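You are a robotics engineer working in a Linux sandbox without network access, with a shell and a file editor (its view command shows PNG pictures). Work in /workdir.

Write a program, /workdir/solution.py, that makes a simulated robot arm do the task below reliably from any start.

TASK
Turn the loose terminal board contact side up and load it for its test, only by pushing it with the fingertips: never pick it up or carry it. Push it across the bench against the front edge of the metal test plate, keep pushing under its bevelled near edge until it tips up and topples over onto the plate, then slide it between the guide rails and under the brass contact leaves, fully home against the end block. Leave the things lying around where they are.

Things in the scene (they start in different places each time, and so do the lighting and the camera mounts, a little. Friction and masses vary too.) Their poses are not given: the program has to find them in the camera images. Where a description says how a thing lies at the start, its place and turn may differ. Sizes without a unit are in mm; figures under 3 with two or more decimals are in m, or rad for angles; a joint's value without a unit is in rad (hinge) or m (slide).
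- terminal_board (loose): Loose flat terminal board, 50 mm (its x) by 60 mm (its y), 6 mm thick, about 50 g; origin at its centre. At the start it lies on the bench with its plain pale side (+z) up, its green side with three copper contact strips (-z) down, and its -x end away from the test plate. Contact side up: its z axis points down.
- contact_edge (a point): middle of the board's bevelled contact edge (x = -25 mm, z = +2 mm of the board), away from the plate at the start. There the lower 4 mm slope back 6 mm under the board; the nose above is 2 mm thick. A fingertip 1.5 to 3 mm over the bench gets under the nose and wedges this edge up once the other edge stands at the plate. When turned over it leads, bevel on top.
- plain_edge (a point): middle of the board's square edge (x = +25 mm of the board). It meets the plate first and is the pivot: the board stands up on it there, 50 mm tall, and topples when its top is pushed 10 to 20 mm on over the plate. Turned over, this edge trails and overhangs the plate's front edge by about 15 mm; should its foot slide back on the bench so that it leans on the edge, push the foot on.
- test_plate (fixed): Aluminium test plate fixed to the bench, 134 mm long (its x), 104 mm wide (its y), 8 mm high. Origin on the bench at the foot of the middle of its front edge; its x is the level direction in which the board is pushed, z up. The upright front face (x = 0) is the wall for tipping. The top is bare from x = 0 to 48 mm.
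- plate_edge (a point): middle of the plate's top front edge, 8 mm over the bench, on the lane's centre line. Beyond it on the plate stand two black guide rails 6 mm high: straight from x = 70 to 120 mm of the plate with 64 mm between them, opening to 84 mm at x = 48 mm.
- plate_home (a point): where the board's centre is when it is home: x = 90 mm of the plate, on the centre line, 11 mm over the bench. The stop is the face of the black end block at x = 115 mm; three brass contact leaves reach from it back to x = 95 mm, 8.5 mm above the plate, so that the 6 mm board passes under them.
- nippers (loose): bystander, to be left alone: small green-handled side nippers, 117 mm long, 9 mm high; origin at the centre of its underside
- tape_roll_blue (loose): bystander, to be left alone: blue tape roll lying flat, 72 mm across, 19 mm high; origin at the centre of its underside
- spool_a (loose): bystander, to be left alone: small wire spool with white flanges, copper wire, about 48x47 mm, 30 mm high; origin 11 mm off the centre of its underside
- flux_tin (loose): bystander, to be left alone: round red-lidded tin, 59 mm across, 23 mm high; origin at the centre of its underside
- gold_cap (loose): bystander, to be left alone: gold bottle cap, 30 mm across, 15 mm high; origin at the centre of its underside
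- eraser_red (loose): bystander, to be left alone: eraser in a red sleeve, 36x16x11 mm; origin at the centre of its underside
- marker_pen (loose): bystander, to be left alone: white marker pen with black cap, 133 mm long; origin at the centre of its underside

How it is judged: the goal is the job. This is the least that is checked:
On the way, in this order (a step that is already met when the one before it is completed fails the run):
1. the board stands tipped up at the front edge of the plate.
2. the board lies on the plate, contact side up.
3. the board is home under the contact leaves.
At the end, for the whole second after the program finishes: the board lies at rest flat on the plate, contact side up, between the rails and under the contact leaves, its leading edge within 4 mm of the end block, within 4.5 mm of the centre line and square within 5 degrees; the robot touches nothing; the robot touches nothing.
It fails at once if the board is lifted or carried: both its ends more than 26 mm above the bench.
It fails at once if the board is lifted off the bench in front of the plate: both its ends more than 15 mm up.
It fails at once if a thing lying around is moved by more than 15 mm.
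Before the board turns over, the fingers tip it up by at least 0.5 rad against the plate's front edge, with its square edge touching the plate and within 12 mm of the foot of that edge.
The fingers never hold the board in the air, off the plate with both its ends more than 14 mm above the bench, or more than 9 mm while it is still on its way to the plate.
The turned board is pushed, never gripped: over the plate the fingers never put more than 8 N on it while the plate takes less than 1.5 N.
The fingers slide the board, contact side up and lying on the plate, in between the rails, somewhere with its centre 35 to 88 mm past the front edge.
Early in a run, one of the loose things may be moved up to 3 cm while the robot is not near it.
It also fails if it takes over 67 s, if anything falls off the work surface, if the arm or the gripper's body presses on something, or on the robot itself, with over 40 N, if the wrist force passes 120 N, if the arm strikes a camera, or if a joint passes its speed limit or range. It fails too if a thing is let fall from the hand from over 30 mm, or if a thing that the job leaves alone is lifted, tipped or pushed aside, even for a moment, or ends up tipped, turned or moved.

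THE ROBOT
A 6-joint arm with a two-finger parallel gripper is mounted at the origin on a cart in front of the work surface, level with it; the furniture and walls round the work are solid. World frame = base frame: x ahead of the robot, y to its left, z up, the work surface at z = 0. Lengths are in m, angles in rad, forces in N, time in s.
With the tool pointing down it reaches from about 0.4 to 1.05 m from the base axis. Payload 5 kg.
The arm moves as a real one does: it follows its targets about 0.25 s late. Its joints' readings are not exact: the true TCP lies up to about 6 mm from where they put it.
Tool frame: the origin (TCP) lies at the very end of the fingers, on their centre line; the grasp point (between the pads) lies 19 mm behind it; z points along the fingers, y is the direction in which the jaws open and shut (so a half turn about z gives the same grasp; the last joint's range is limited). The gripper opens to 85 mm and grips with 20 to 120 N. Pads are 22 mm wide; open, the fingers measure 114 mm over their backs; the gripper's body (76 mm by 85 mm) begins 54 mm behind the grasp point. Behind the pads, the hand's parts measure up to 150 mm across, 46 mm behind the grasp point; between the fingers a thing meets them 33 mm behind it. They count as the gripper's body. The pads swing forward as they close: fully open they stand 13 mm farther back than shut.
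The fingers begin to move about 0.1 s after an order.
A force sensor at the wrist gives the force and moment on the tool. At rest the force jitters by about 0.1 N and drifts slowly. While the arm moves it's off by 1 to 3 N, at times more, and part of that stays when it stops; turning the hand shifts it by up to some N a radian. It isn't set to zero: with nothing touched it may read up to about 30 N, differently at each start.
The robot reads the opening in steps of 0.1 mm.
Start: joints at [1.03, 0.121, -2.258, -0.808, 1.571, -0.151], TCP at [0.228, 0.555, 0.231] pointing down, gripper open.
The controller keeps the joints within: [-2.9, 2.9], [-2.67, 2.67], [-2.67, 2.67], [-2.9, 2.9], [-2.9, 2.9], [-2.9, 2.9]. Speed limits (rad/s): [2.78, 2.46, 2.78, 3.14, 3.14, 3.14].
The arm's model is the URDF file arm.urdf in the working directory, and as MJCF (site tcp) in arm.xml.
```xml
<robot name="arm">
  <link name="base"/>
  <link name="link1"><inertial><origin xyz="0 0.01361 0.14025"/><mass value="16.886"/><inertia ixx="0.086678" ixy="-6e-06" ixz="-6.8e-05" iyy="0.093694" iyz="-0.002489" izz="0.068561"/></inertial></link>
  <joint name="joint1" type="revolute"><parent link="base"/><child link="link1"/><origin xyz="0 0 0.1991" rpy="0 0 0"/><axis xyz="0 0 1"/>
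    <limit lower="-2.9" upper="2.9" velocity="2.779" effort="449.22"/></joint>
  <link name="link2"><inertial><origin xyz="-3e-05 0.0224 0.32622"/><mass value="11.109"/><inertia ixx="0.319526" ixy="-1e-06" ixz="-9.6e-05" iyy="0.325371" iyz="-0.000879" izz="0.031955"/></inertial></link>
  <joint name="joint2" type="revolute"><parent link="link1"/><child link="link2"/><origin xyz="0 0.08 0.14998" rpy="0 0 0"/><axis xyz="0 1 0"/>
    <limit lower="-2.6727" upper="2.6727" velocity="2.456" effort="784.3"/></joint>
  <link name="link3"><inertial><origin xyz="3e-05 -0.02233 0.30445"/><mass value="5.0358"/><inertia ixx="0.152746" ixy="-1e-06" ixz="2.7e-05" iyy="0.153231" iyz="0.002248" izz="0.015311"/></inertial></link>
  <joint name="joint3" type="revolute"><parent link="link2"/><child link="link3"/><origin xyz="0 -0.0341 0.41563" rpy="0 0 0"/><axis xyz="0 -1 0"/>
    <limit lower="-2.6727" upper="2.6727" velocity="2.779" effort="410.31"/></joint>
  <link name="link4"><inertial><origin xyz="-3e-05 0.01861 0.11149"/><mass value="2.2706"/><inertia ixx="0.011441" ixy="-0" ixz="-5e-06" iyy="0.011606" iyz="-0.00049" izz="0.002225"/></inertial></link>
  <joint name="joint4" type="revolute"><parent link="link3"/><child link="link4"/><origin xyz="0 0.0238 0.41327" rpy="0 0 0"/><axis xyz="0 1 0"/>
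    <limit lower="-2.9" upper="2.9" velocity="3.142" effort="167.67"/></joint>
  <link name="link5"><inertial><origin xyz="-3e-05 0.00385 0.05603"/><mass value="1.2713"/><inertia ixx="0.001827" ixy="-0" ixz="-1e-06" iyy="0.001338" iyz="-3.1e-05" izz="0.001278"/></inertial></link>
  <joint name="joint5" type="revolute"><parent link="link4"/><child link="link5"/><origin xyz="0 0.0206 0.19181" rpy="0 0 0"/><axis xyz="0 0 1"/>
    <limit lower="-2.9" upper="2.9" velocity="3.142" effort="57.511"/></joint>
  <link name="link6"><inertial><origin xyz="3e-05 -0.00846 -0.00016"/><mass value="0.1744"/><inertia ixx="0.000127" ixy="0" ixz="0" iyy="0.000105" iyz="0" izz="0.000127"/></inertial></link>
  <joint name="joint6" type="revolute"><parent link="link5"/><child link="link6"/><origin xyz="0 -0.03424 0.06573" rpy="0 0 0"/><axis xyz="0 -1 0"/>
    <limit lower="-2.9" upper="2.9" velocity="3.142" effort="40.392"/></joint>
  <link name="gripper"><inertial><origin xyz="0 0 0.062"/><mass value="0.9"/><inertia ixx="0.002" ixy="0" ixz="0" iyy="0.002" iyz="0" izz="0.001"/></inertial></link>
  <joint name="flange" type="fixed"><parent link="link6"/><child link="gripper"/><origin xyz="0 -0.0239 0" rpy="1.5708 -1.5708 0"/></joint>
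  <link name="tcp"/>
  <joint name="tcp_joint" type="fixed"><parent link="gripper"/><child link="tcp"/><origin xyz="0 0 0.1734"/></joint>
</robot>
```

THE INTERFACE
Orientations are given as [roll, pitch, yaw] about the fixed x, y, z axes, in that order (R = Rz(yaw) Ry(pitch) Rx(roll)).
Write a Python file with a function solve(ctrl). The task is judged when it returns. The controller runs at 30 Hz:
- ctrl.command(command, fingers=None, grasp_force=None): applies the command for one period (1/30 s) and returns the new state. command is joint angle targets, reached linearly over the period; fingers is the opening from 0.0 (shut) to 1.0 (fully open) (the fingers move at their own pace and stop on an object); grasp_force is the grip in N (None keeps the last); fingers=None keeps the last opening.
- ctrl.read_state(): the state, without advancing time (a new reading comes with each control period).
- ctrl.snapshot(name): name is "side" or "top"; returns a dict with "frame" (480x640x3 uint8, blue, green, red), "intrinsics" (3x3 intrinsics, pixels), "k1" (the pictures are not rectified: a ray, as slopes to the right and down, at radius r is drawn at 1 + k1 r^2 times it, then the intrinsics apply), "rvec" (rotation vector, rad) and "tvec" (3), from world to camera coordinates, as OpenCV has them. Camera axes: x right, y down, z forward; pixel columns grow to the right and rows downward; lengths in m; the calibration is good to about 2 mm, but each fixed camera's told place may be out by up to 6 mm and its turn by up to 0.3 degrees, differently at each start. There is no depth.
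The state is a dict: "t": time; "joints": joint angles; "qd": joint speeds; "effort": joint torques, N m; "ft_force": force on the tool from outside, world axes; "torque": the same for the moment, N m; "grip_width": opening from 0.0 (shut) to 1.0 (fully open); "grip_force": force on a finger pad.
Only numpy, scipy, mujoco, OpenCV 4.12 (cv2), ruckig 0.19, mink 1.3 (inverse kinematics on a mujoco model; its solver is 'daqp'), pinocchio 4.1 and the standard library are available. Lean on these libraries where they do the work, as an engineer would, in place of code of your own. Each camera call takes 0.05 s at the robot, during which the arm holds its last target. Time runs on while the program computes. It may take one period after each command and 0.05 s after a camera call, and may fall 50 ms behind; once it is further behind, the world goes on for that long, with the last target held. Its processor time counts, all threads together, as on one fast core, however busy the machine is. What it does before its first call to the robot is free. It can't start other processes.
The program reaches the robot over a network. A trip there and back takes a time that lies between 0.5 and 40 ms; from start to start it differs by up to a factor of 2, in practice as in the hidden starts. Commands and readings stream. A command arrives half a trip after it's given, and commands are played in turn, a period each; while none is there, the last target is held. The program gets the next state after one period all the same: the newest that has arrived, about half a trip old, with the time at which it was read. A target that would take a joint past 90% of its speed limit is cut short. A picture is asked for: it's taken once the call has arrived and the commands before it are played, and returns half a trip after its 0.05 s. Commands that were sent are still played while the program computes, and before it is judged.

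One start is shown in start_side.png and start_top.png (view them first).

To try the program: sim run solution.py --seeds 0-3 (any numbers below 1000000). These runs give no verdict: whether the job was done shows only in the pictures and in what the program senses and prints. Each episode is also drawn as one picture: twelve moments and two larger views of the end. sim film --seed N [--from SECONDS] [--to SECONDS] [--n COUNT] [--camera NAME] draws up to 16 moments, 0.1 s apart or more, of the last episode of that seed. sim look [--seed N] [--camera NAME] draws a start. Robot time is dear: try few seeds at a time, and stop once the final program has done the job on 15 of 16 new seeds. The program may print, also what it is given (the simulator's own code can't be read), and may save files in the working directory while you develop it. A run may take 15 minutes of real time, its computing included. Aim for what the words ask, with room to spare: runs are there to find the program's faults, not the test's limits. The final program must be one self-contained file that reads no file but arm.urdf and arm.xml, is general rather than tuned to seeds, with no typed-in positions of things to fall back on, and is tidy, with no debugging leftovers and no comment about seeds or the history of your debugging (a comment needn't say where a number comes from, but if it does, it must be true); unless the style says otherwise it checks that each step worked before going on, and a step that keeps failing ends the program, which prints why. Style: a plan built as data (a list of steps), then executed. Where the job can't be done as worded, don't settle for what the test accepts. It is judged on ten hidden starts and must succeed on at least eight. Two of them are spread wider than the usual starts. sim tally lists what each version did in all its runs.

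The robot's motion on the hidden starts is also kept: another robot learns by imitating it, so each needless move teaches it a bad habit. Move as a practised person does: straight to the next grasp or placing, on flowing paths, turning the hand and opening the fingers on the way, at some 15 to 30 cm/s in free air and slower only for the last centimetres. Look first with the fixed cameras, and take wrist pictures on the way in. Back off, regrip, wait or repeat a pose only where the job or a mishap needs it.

```bash
cd /workdir; ls -la; cat arm.xml; sim --help; nproc
```

View /workdir/start_side.png

View /workdir/start_top.png

```text
total 1008
drwxr-xr-x  3 agent agent   4096 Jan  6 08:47 .
drwxr-xr-x 23 root  root    4096 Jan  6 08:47 ..
-rw-r--r--  1 agent agent   3063 Jan  1  1970 arm.urdf
-rw-r--r--  1 agent agent   2095 Jan  1  1970 arm.xml
drwxr-xr-x  2 agent agent   4096 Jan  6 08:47 pics
-rw-r--r--  1 agent agent 478461 Jan  1  1970 start_side.png
-rw-r--r--  1 agent agent 531799 Jan  1  1970 start_top.png
<mujoco model="arm">
  <compiler angle="radian" eulerseq="XYZ"/>
  <worldbody>
    <body name="link1" pos="0 0 0.1991" euler="0 0 0">
      <joint name="joint1" axis="0 0 1" range="-2.9 2.9" armature="20.9"/>
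      <inertial pos="0 0.01361 0.14025" mass="16.886" fullinertia="0.086678 0.093694 0.068561 -6e-06 -6.8e-05 -0.002489"/>
      <body name="link2" pos="0 0.08 0.14998" euler="0 0 0">
        <joint name="joint2" axis="0 1 0" range="-2.6727 2.6727" armature="64"/>
        <inertial pos="-3e-05 0.0224 0.32622" mass="11.109" fullinertia="0.319526 0.325371 0.031955 -1e-06 -9.6e-05 -0.000879"/>
        <body name="link3" pos="0 -0.0341 0.41563" euler="0 0 0">
          <joint name="joint3" axis="0 -1 0" range="-2.6727 2.6727" armature="19.4"/>
          <inertial pos="3e-05 -0.02233 0.30445" mass="5.0358" fullinertia="0.152746 0.153231 0.015311 -1e-06 2.7e-05 0.002248"/>
          <body name="link4" pos="0 0.0238 0.41327" euler="0 0 0">
            <joint name="joint4" axis="0 1 0" range="-2.9 2.9" armature="2.44"/>
            <inertial pos="-3e-05 0.01861 0.11149" mass="2.2706" fullinertia="0.011441 0.011606 0.002225 -0 -5e-06 -0.00049"/>
            <body name="link5" pos="0 0.0206 0.19181" euler="0 0 0">
              <joint name="joint5" axis="0 0 1" range="-2.9 2.9" armature="0.493"/>
              <inertial pos="-3e-05 0.00385 0.05603" mass="1.2713" fullinertia="0.001827 0.001338 0.001278 -0 -1e-06 -3.1e-05"/>
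              <body name="link6" pos="0 -0.03424 0.06573" euler="0 0 0">
                <joint name="joint6" axis="0 -1 0" range="-2.9 2.9" armature="0.334"/>
                <inertial pos="3e-05 -0.00846 -0.00016" mass="0.1744" fullinertia="0.000127 0.000105 0.000127 0 0 0"/>
                <body name="gripper" pos="0 -0.0239 0" euler="1.5708 -1.5708 0">
                  <inertial pos="0 0 0.062" mass="0.9" diaginertia="0.002 0.002 0.001"/>
                  <site name="tcp" pos="0 0 0.1734"/>
                </body>
              </body>
            </body>
          </body>
        </body>
      </body>
    </body>
  </worldbody>
</mujoco>usage: sim [-h] {run,look,film,tally} ...

positional arguments:
  {run,look,film,tally}

options:
  -h, --help            show this help message and exit
4
```

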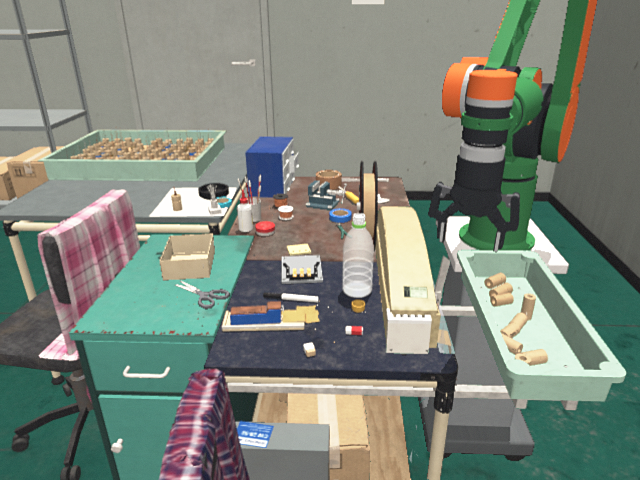

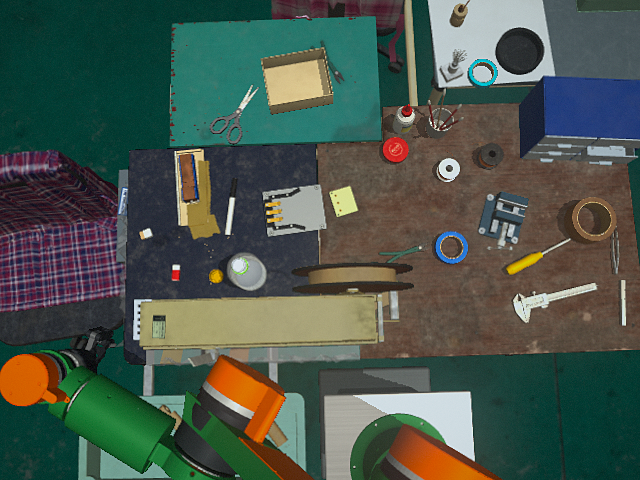

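```bash
cd /workdir; sim run --help; sim look --help; sim film --help; sim tally; ls pics; python3 -c "import cv2,mujoco;print(mujoco.__version__)"
mkdir -p dev; cat > dev/grab.py <<'E'
import numpy as np, pickle, time, os
def solve(ctrl):
    s=ctrl.read_state()
    d={n:ctrl.snapshot(n) for n in ("top","side")}
    d['top2']=ctrl.snapshot('top')
    d['state']=s
    print(s)
    for n in ('top','side'):
        print({k:v for k,v in d[n].items() if k!='frame'})
    pickle.dump(d,open('/workdir/dev/snap_%d.pkl'%time.time_ns(),'wb'))
E
sim run dev/grab.py --seeds 0-1; ls dev pics
```

```text
usage: sim run [-h] [--seeds SEEDS] [--film] program

positional arguments:
  program

options:
  -h, --help     show this help message and exit
  --seeds SEEDS
  --film
usage: sim look [-h] [--seed SEED] [--camera CAMERA]

options:
  -h, --help       show this help message and exit
  --seed SEED
  --camera CAMERA
usage: sim film [-h] [--seed SEED] [--from START] [--to STOP] [--n N]
                [--camera CAMERA]

options:
  -h, --help       show this help message and exit
  --seed SEED
  --from START
  --to STOP
  --n N
  --camera CAMERA
no runs yet
3.10.0
seed 0: ran (1.48 s)
  peaks (forces smoothed over 0.04 s; joint_speed as a share of its limit): {'wrist_N': 0.04, 'joint_speed': 0.0}
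  printed:
    {'t': 0.0, 'joints': array([ 1.02989705,  0.12127245, -2.25866825, -0.80825015,  1.57080044,
           -0.15110775]), 'qd': array([ 0.00086642, -0.00034894, -0.00145239,  0.00010395, -0.00125765,
           -0.00012868]), 'effort': array([ 1.41090964e-02, -5.29286038e+01,  3.18295528e+01, -9.97301583e+00,
           -6.75140954e-03,  6.14281761e-03]), 'ft_force': array([  6.06564741,  11.67291052, -19.5530645 ]), 'torque': array([ 0.27814606, -0.35149971, -0.12214161]), 'grip_force': 0.0, 'grip_width': 1.0000936768149882}
    {'intrinsics': array([[602.60042321,   0.        , 315.78127288],
           [  0.        , 602.60042321, 233.22687252],
           [  0.        ,   0.        ,   1.        ]]), 'k1': -0.04596257107597826, 'rvec': array([ 2.12984575, -2.12388509,  0.19660436]), 'tvec': array([0.17896607, 0.51130965, 1.26352299])}
    {'intrinsics': array([[493.97934969,   0.        , 323.35222507],
           [  0.        , 493.97934969, 241.11161842],
           [  0.        ,   0.        ,   1.        ]]), 'k1': 0.007314695353544284, 'rvec': array([ 0.02944417, -2.64445672,  1.64691878]), 'tvec': array([ 0.49753936, -0.02854554,  1.47083247])}
seed 1: ran (1.47 s)
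  peaks (forces smoothed over 0.04 s; joint_speed as a share of its limit): {'wrist_N': 0.04, 'joint_speed': 0.0}
  printed:
    {'t': 0.0, 'joints': array([ 1.02990063,  0.12127573, -2.25867324, -0.80825371,  1.57080145,
           -0.15109829]), 'qd': array([-0.00031013,  0.00048045, -0.00120145,  0.00074124,  0.00201631,
            0.00135585]), 'effort': array([ 1.74230319e-02, -5.29486431e+01,  3.18371163e+01, -9.97074635e+00,
            1.01356679e-02,  1.42610531e-02]), 'ft_force': array([  1.7423609 , -11.11761952,  -5.04173863]), 'torque': array([-0.10745043,  0.05329788, -0.13456119]), 'grip_force': 0.0, 'grip_width': 1.0000936768149882}
    {'intrinsics': array([[602.60042321,   0.        , 315.78127288],
           [  0.        , 602.60042321, 233.22687252],
           [  0.        ,   0.        ,   1.        ]]), 'k1': -0.04596257107597826, 'rvec': array([ 2.1213897 , -2.16164097,  0.17488362]), 'tvec': array([0.17236592, 0.47563025, 1.27206775])}
    {'intrinsics': array([[493.97934969,   0.        , 323.35222507],
           [  0.        , 493.97934969, 241.11161842],
           [  0.        ,   0.        ,   1.        ]]), 'k1': 0.007314695353544284, 'rvec': array([ 0.01284444, -2.6699114 ,  1.6296318 ]), 'tvec': array([ 0.49131999, -0.03801911,  1.49271257])}
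2 run
dev:
grab.py
snap_1799225310628557658.pkl
snap_1799225310688146276.pkl

pics:
```

```bash
cd /workdir; sed -i '/print/d;/for n in (.top.,.side.):$/d' dev/grab.py; cat dev/grab.py; sim run dev/grab.py --seeds 2-11 | grep -c ran; i=0; for f in dev/snap_1*.pkl; do mv $f dev/s$i.pkl; i=$((i+1)); done; ls dev pics .; sim look --seed 0; sim look --seed 0 --camera foo
cat > dev/view.py <<'E'
import pickle,cv2,numpy as np
def proj(c,P):
    R=cv2.Rodrigues(c['rvec'])[0]; X=P@R.T+c['tvec']; xy=X[...,:2]/X[...,2:]
    xy=xy*(1+c['k1']*(xy**2).sum(-1,keepdims=True)); K=c['intrinsics']
    return xy*K[0,0]+K[:2,2]
rows=[]
for i in range(12):
    d=pickle.load(open(f'dev/s{i}.pkl','rb'))
    c=d['top']; R=cv2.Rodrigues(c['rvec'])[0]; print(i,-R.T@c['tvec'], -cv2.Rodrigues(d['side']['rvec'])[0].T@d['side']['tvec'])
    xs=np.arange(.80,.35,-.001); ys=np.arange(.42,-.12,-.001)
    P=np.stack([*np.meshgrid(xs,ys,indexing='ij'),np.zeros((len(xs),len(ys)))],-1)
    uv=proj(c,P).astype('f4'); rows.append(cv2.remap(c['frame'],uv[...,0],uv[...,1],cv2.INTER_CUBIC))
cv2.imwrite('dev/o.png',np.vstack([np.hstack(rows[i:i+3]) for i in range(0,12,3)]))
E
python3 dev/view.py
```

View /workdir/dev/o.png

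```text
import numpy as np, pickle, time, os
def solve(ctrl):
    s=ctrl.read_state()
    d={n:ctrl.snapshot(n) for n in ("top","side")}
    d['top2']=ctrl.snapshot('top')
    d['state']=s
    pickle.dump(d,open('/workdir/dev/snap_%d.pkl'%time.time_ns(),'wb'))
10
.:
arm.urdf
arm.xml
dev
pics
start_side.png
start_top.png

dev:
grab.py
s0.pkl
s1.pkl
s10.pkl
s11.pkl
s2.pkl
s3.pkl
s4.pkl
s5.pkl
s6.pkl
s7.pkl
s8.pkl
s9.pkl

pics:
picture: /workdir/pics/look_1.png
0 [0.27332618 0.18277942 1.33485626] [0.44995531 1.34675803 0.62888109]
1 [0.27310241 0.17208883 1.33037251] [0.46753762 1.35174963 0.65208365]
2 [0.27462464 0.16413814 1.35415839] [0.4495693  1.34424025 0.64386723]
3 [0.25937433 0.16456426 1.35924148] [0.47261669 1.34669698 0.64717073]
4 [0.24971161 0.17048008 1.35697845] [0.47849345 1.34155564 0.63796388]
5 [0.27529248 0.17029555 1.32697025] [0.45655474 1.35302003 0.65264574]
6 [0.25749166 0.15175643 1.35787659] [0.45280318 1.34169751 0.65310063]
7 [0.27442238 0.18101444 1.32709368] [0.45175501 1.32774224 0.62313842]
8 [0.24858326 0.17693339 1.3488346 ] [0.47845418 1.35485881 0.64587831]
9 [0.24731297 0.16569012 1.35422456] [0.4687305  1.32702309 0.63580242]
10 [0.2623234  0.16675691 1.3607378 ] [0.46456417 1.36700893 0.62872946]
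11 [0.2506296  0.16900222 1.3283034 ] [0.45521981 1.34406761 0.63392727]
refused: cameras: side, top
```

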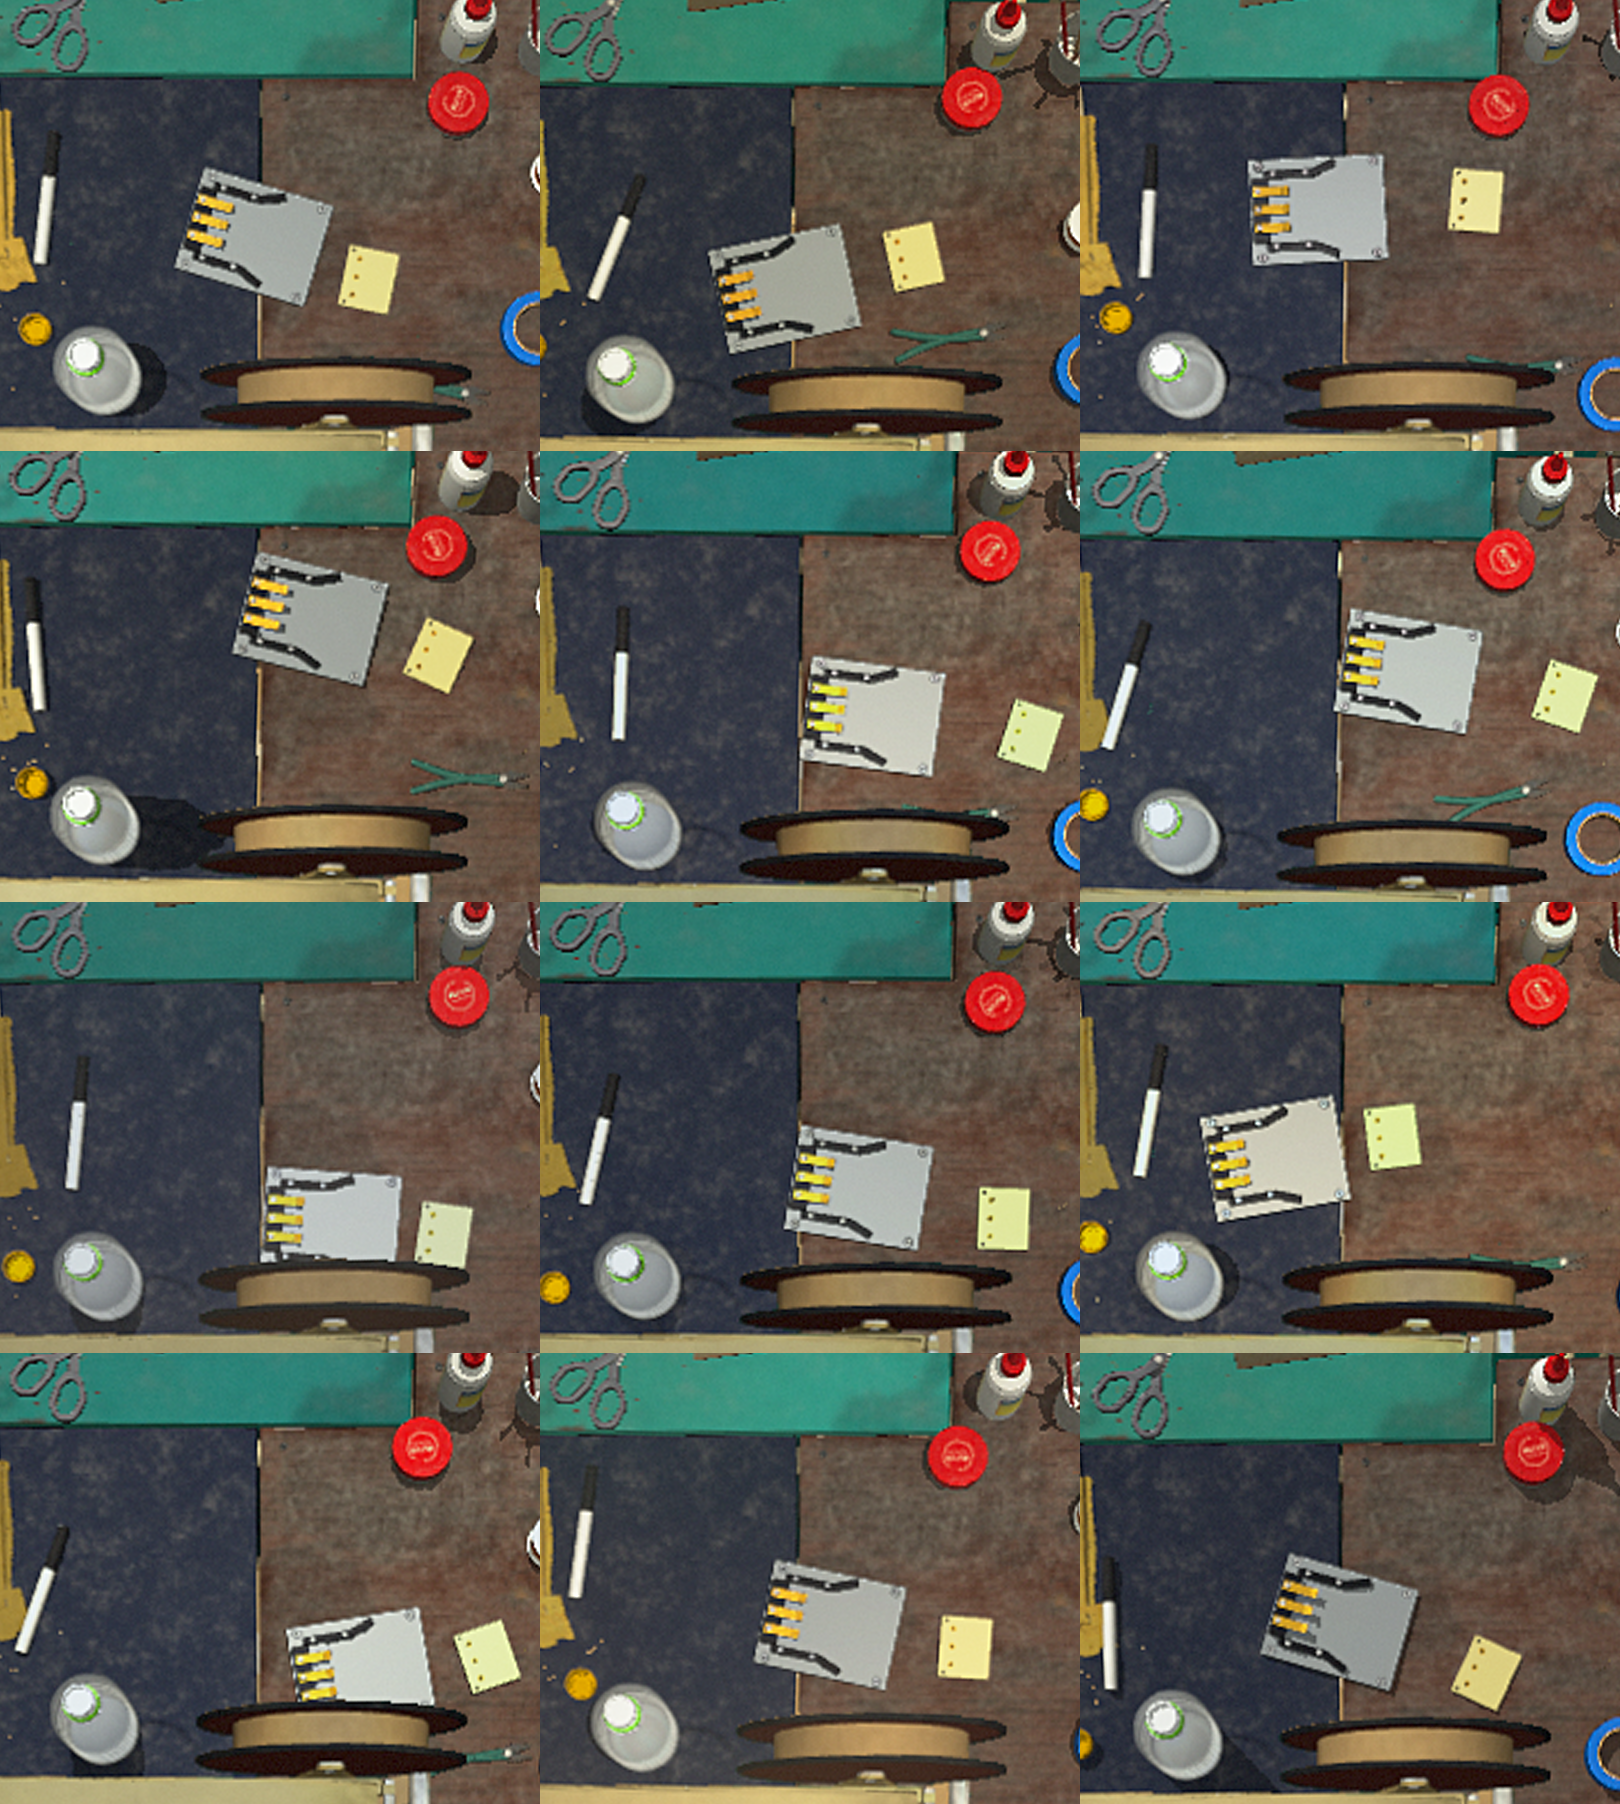

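```bash
cd /workdir; cat > dev/view2.py <<'E'
import pickle,cv2,numpy as np
rows=[]
for i in [0,3,6,9]:
    d=pickle.load(open(f'dev/s{i}.pkl','rb'))
    rows.append(cv2.resize(d['side']['frame'][150:310,230:430],None,fx=4,fy=4,interpolation=cv2.INTER_CUBIC))
cv2.imwrite('dev/o.png',np.vstack([np.hstack(rows[i:i+2]) for i in range(0,4,2)]))
rows=[]
for i in [0,4,9,11]:
    d=pickle.load(open(f'dev/s{i}.pkl','rb'))
    rows.append(cv2.resize(d['top']['frame'][170:290,250:410],None,fx=5,fy=5,interpolation=cv2.INTER_CUBIC))
cv2.imwrite('dev/o2.png',np.vstack([np.hstack(rows[i:i+2]) for i in range(0,4,2)]))
print((d['top']['frame'].astype(float)-d['top2']['frame']).std())
E
python3 dev/view2.py
```

View /workdir/dev/o.png

View /workdir/dev/o2.png

```text
3.3109302128338842
```

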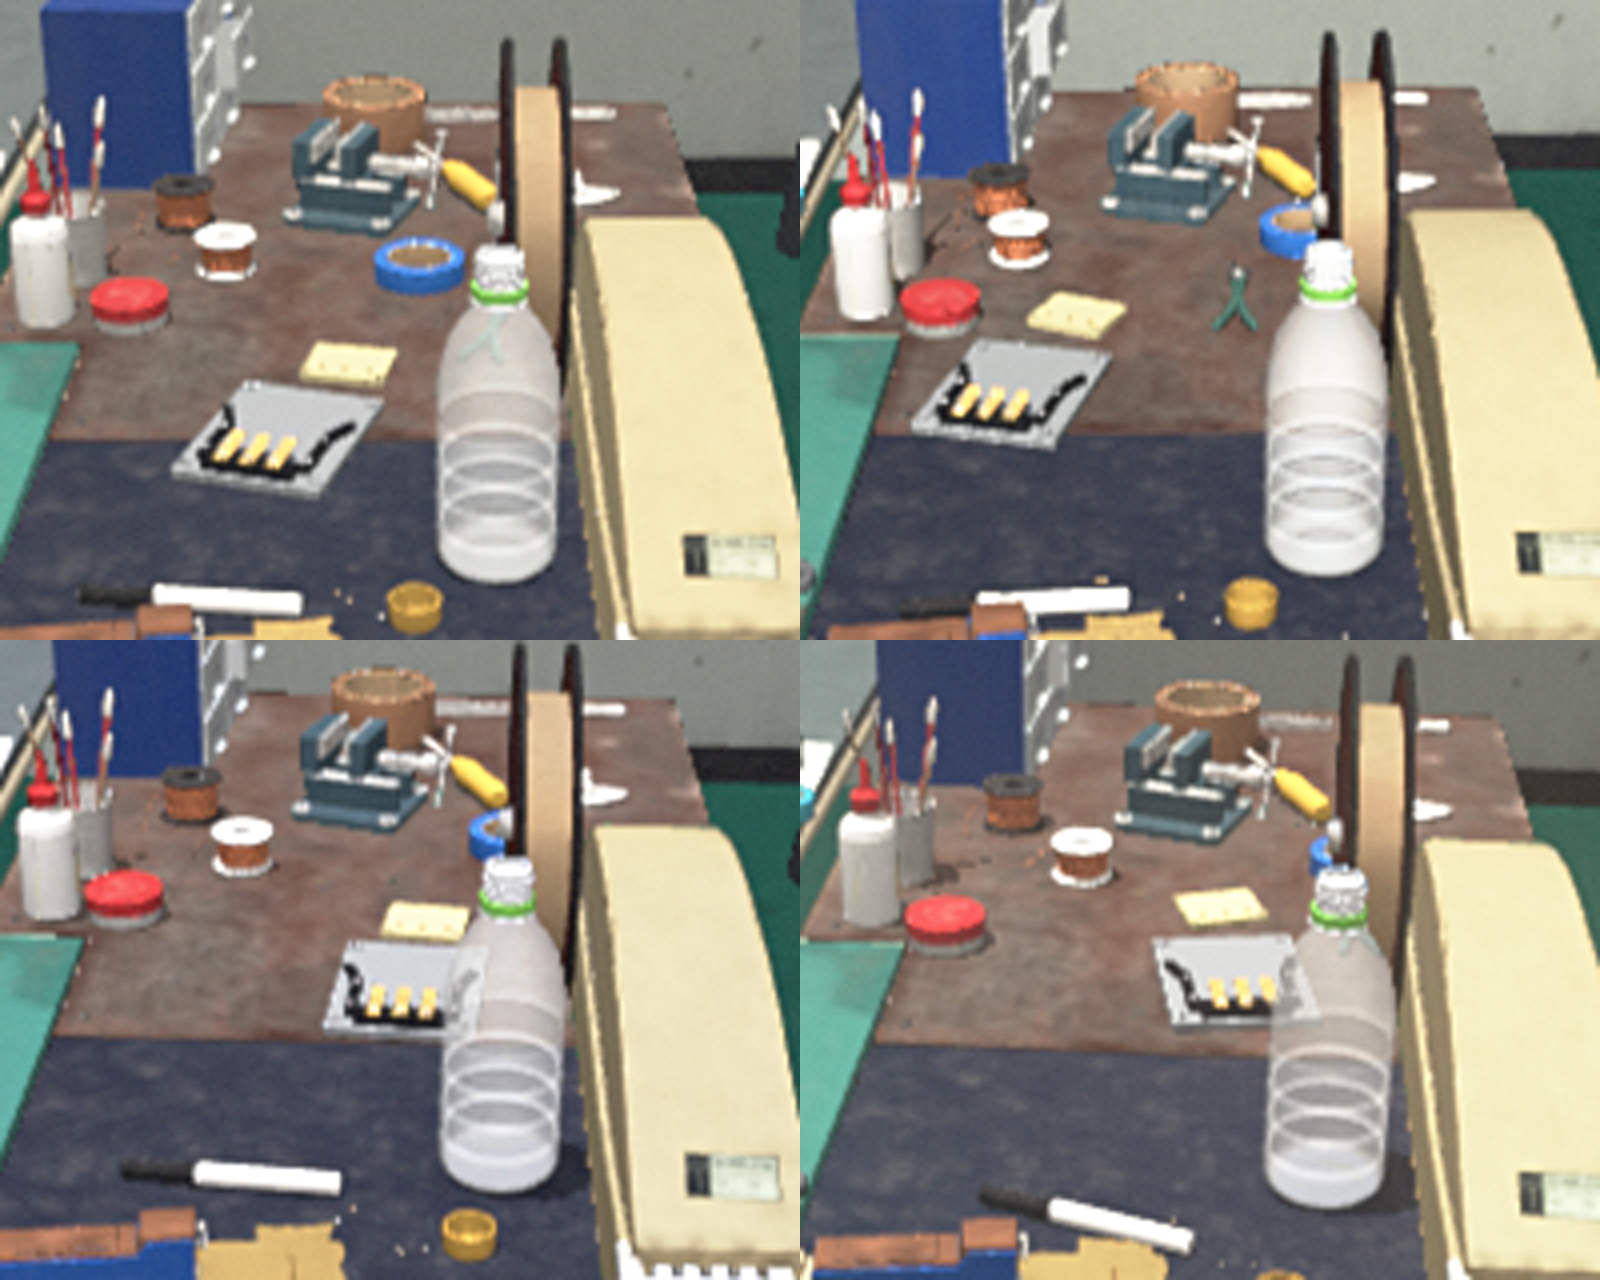

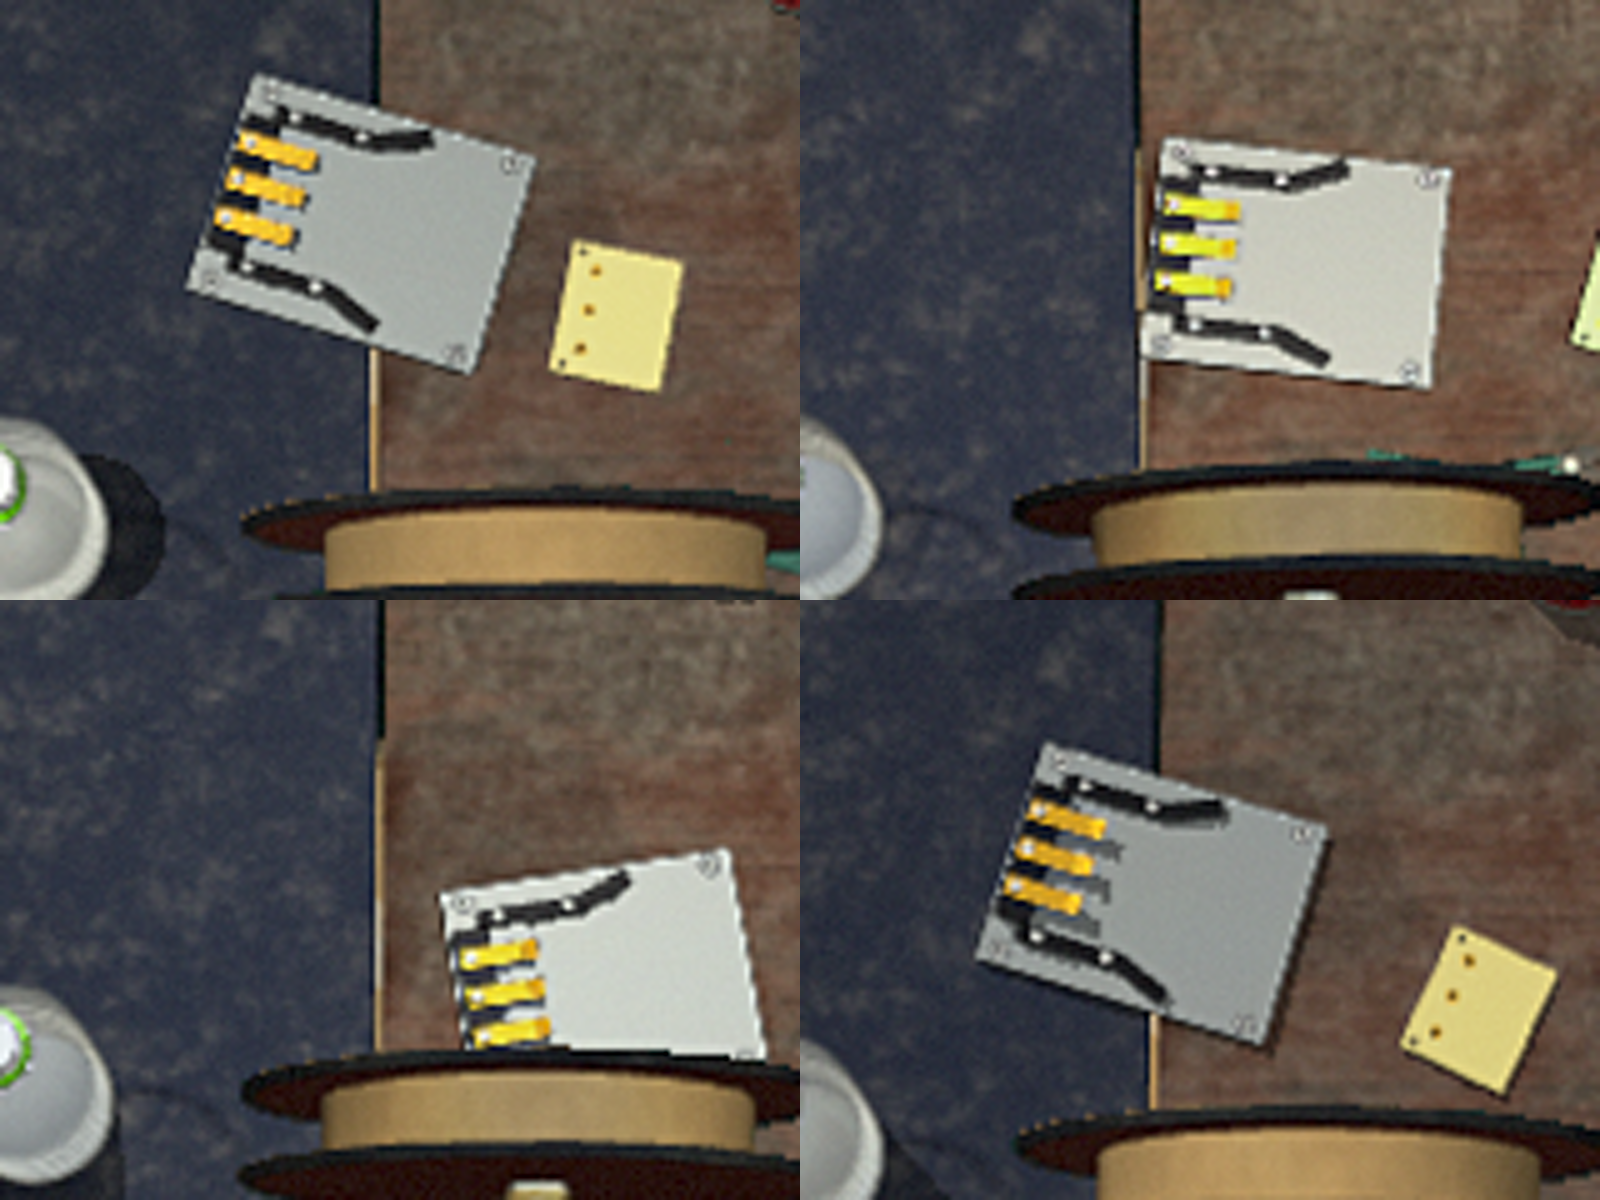

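```bash
cd /workdir; cat > dev/common.py <<'E'
import pickle,cv2,numpy as np,mujoco
from scipy.spatial.transform import Rotation as Rot
def proj(c,P):
    R=cv2.Rodrigues(c['rvec'])[0]; X=np.asarray(P)@R.T+c['tvec']; xy=X[...,:2]/X[...,2:]
    xy=xy*(1+c['k1']*(xy**2).sum(-1,keepdims=True)); K=c['intrinsics']
    return xy*K[0,0]+K[:2,2]
def ray(c,uv):
    K=c['intrinsics']; d=(np.array(uv,float)-K[:2,2])/K[0,0]; x=d.copy()
    for _ in range(5): x=d/(1+c['k1']*x@x)
    R=cv2.Rodrigues(c['rvec'])[0]; return -R.T@c['tvec'], R.T@np.r_[x,1]
m=mujoco.MjModel.from_xml_path('/workdir/arm.xml'); D=mujoco.MjData(m)
def fk(q):
    D.qpos[:]=q; mujoco.mj_kinematics(m,D); mujoco.mj_comPos(m,D)
    return D.site_xpos[0].copy(), D.site_xmat[0].reshape(3,3).copy()
def ik(p,R,q):
    q=np.array(q,float); J=np.zeros((6,6))
    for _ in range(100):
        a,B=fk(q); e=np.r_[p-a,Rot.from_matrix(R@B.T).as_rotvec()]
        if np.abs(e).max()<1e-7: break
        mujoco.mj_jacSite(m,D,J[:3],J[3:],0)
        dq=np.linalg.solve(J.T@J+1e-5*np.eye(6),J.T@e); q+=dq*min(1,.2/np.abs(dq).max())
    return q
Q0=np.array([1.03, 0.121, -2.258, -0.808, 1.571, -0.151])
E
cat > dev/t.py <<'E'
from common import *
np.set_printoptions(precision=3,suppress=True)
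d=pickle.load(open('s0.pkl','rb'))
for nm,uv in [('reeltop',(356.75,159.5)),('reeltop2',(370,159.5)),('bottle',(355,212)),('hub',(354,204))]:
    o,r=ray(d['side'],uv); print(nm,[o+r*(y-o[1])/r[1] for y in (0.085,0.1,0.33)])
o=ray(d['top'],(0,0))[0]
for nm,p in [('fl',(.442,.085,0)),('end',(.427,.22,0)),('end',(.427,-.052,0)),('cap',(.444,.335,0))]:
    r=np.array(p)-o; print(nm,[o+r*(z-o[2])/r[2] for z in (.12,.2,.25)])
print(fk(Q0)); print(D.xpos)
for yaw in (0,90,180,-90):
  R=Rot.from_euler('xyz',[180,0,yaw],degrees=True).as_matrix()
  q=ik(np.array([.55,.05,0]),R,Q0);print(yaw,q); fk(q)
print(D.xpos)
R=np.array([[0,0,1.],[1,0,0],[0,1,0]]) 
for R in (np.array([[0,1,0],[0,0,1],[1,0,0.]]),np.array([[0,1,0],[0,0,1],[1,0,0.]])@np.diag([-1,-1,1])):
  print(ik(np.array([.33,.17,1.08]),R,[-.8,-.2,-1,0.5,1,0]))
E
cd dev; python3 t.py
```

```text
reeltop [array([0.404, 0.085, 0.248]), array([0.405, 0.1  , 0.252]), array([0.413, 0.33 , 0.322])]
reeltop2 [array([0.37 , 0.085, 0.248]), array([0.371, 0.1  , 0.252]), array([0.385, 0.33 , 0.322])]
bottle [array([0.407, 0.085, 0.099]), array([0.407, 0.1  , 0.105]), array([0.415, 0.33 , 0.202])]
hub [array([0.41 , 0.085, 0.122]), array([0.41 , 0.1  , 0.128]), array([0.418, 0.33 , 0.221])]
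fl [array([0.427, 0.094, 0.12 ]), array([0.417, 0.1  , 0.2  ]), array([0.41 , 0.103, 0.25 ])]
end [array([0.413, 0.217, 0.12 ]), array([0.404, 0.214, 0.2  ]), array([0.398, 0.213, 0.25 ])]
end [array([ 0.413, -0.031,  0.12 ]), array([ 0.404, -0.017,  0.2  ]), array([ 0.398, -0.008,  0.25 ])]
cap [array([0.429, 0.321, 0.12 ]), array([0.418, 0.312, 0.2  ]), array([0.412, 0.306, 0.25 ])]
(array([0.228, 0.555, 0.231]), array([[ 0.38 ,  0.925, -0.   ],
       [ 0.925, -0.38 , -0.   ],
       [-0.   , -0.   , -1.   ]]))
[[ 0.     0.     0.   ]
 [ 0.     0.     0.199]
 [-0.069  0.041  0.349]
 [-0.014  0.067  0.762]
 [ 0.113  0.324  0.463]
 [ 0.194  0.499  0.463]
 [ 0.228  0.555  0.429]
 [ 0.228  0.555  0.405]]
0 [-0.074  0.779 -2.374 -1.582  1.571 -0.074]
90 [-0.074  0.779 -2.374 -1.582  1.571 -1.644]
180 [-0.074  0.779 -2.374 -1.582  1.571 -3.215]
-90 [-0.074  0.779 -2.374 -1.582  1.571  1.497]
[[0.    0.    0.   ]
 [0.    0.    0.199]
 [0.006 0.08  0.349]
 [0.295 0.024 0.645]
 [0.292 0.048 0.232]
 [0.484 0.055 0.232]
 [0.55  0.05  0.197]
 [0.55  0.05  0.173]]
[-0.06   0.04  -0.176  1.98   3.11  -2.196]
[-0.634  0.333  0.166  2.367  2.175  0.392]
```

```bash
cd /workdir/dev; cat > t.py <<'E'
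from common import *
np.set_printoptions(precision=3,suppress=True)
rng=np.random.default_rng(0); out=[]
for yaw in range(0,360,30):
  R=(Rot.from_euler('z',yaw,degrees=True)*Rot.from_euler('y',90,degrees=True)).as_matrix()
  for k in range(20):
    q=ik(np.array([.33,.17,1.10]),R,Q0+rng.normal(size=6)*.8)
    p,_=fk(q)
    if np.linalg.norm(p-[.33,.17,1.1])<1e-4 and np.abs(q[:5]).max()<2.6:
        P=D.xpos.copy(); dm=min(np.linalg.norm((fk(Q0+(q-Q0)*s),D.xpos)[1]-[.27,.17,1.35],axis=1).min() for s in np.linspace(0,1,30))
        out.append((round(np.abs(q-Q0)[:5].max(),2),yaw,tuple(q.round(3)),round(dm,2)))
for o in sorted(set(out))[:10]: print(o[0],o[1],np.array(o[2]),o[3])
E
python3 t.py
```

```text
0.67 0 [ 0.568 -0.544 -1.775 -1.231  1.003 -3.142] 0.27
0.67 0 [ 0.568 -0.544 -1.775 -1.231  1.003  3.142] 0.27
1.33 30 [-0.302 -0.698 -1.832 -1.134  2.397 -3.142] 0.28
1.33 30 [-0.302 -0.698 -1.832 -1.134  2.397  3.142] 0.28
1.38 330 [ 0.853 -0.25  -1.599 -1.35   0.194 -3.142] 0.28
1.38 330 [ 0.853 -0.25  -1.599 -1.35   0.194  3.142] 0.28
1.88 300 [ 0.834  0.03  -1.351 -1.381 -0.31   3.142] 0.29
2.63 240 [ 0.537  0.438 -0.846 -1.284 -1.061 -3.142] 0.33
3.28 180 [ 0.139  0.46  -0.814 -1.274 -1.71  -3.142] 0.34
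3.32 240 [-2.292 -1.281 -0.846  0.435  1.768  3.142] 0.2
```

```bash
cd /workdir/dev; cat > fingers.py <<'E'
import numpy as np,pickle
def solve(ctrl):
    q=ctrl.read_state()['joints'].copy(); out=[]
    def go(t,T,f):
        nonlocal q
        n=int(T*30)
        for i in range(1,n+1):
            s=i/n; s=s**3*(10-15*s+6*s*s); ctrl.command(q+(t-q)*s,fingers=f)
        q=np.array(t)
        for i in range(15): st=ctrl.command(q)
        out.append((ctrl.snapshot('top'),ctrl.snapshot('side'),st))
    a=np.array([0.568,-0.544,-1.775,-1.231,1.003,0.])
    go(a,2.5,1.0); go(a,.5,0.0); a=a.copy(); a[5]=1.571; go(a,1.3,0.0); go(a,.5,1.)
    pickle.dump(out,open('/workdir/dev/fing.pkl','wb'))
E
cd ..; sim run dev/fingers.py --seeds 0; cd dev; python3 -c "
from common import *
o=pickle.load(open('fing.pkl','rb'))
im=[cv2.resize(x[0]['frame'][180:480,150:450],None,fx=2.6,fy=2.6,interpolation=cv2.INTER_CUBIC) for x in o]
cv2.imwrite('o.png',np.vstack([np.hstack(im[:2]),np.hstack(im[2:])]))
for x in o: print(proj(x[0],fk(x[2]['joints'])[0]),x[2]['grip_width'])
"; ls ../pics
```

View /workdir/dev/o.png

```text
seed 0: ran (8.59 s)
  peaks (forces smoothed over 0.04 s; joint_speed as a share of its limit): {'wrist_N': 1.08, 'joint_speed': 0.66}
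seed 0 drawn, picture: /workdir/pics/film_13_0.png
1 run
[344.34270601 198.60355304] 1.0000936768149882
[346.5441492  200.24198189] -0.0
[346.54938596 200.24466051] 0.0
[346.5498742  200.24380072] 1.0000936768149882
film_13_0.png
look_1.png
```

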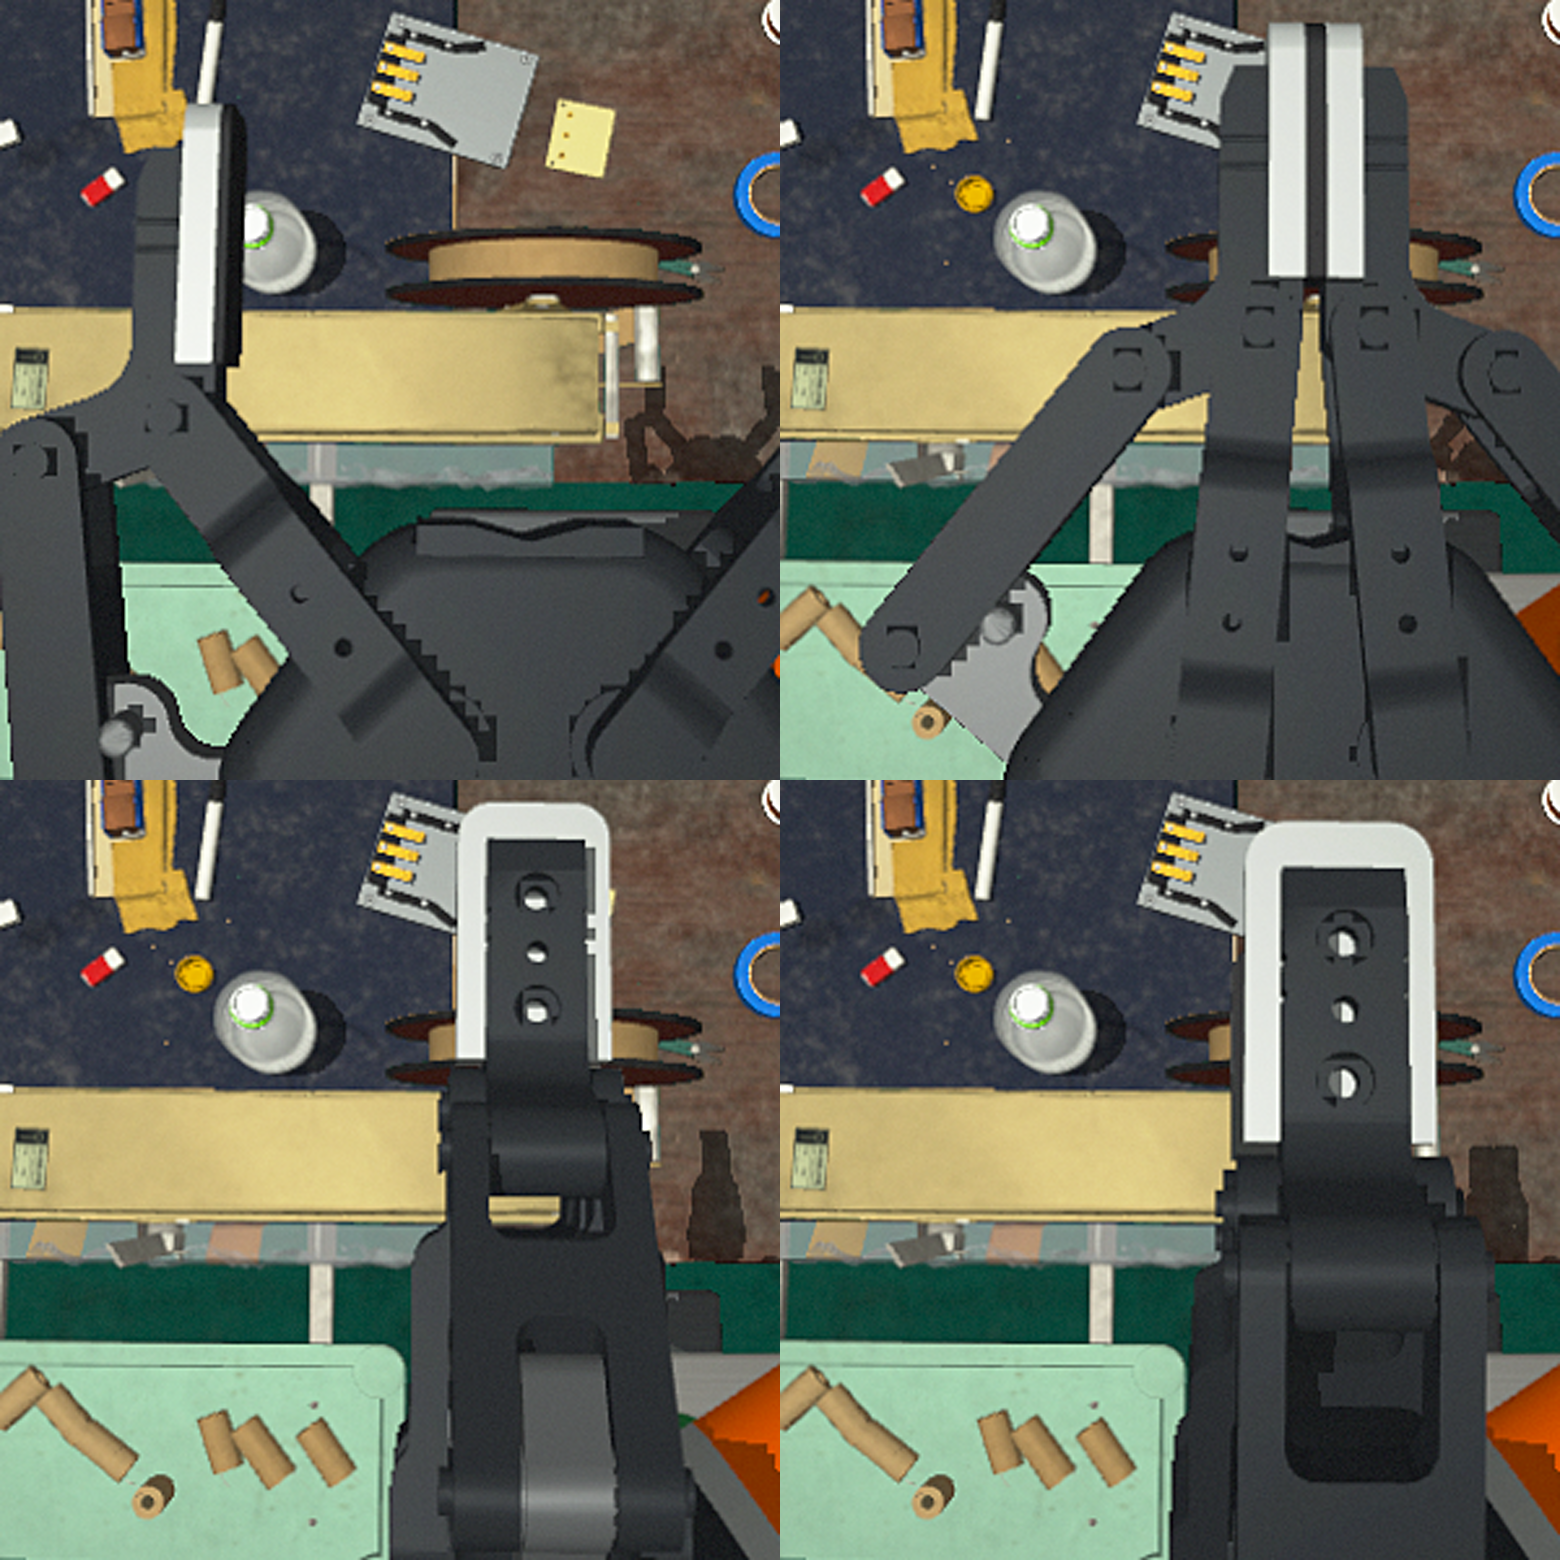

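View /workdir/pics/film_13_0.png

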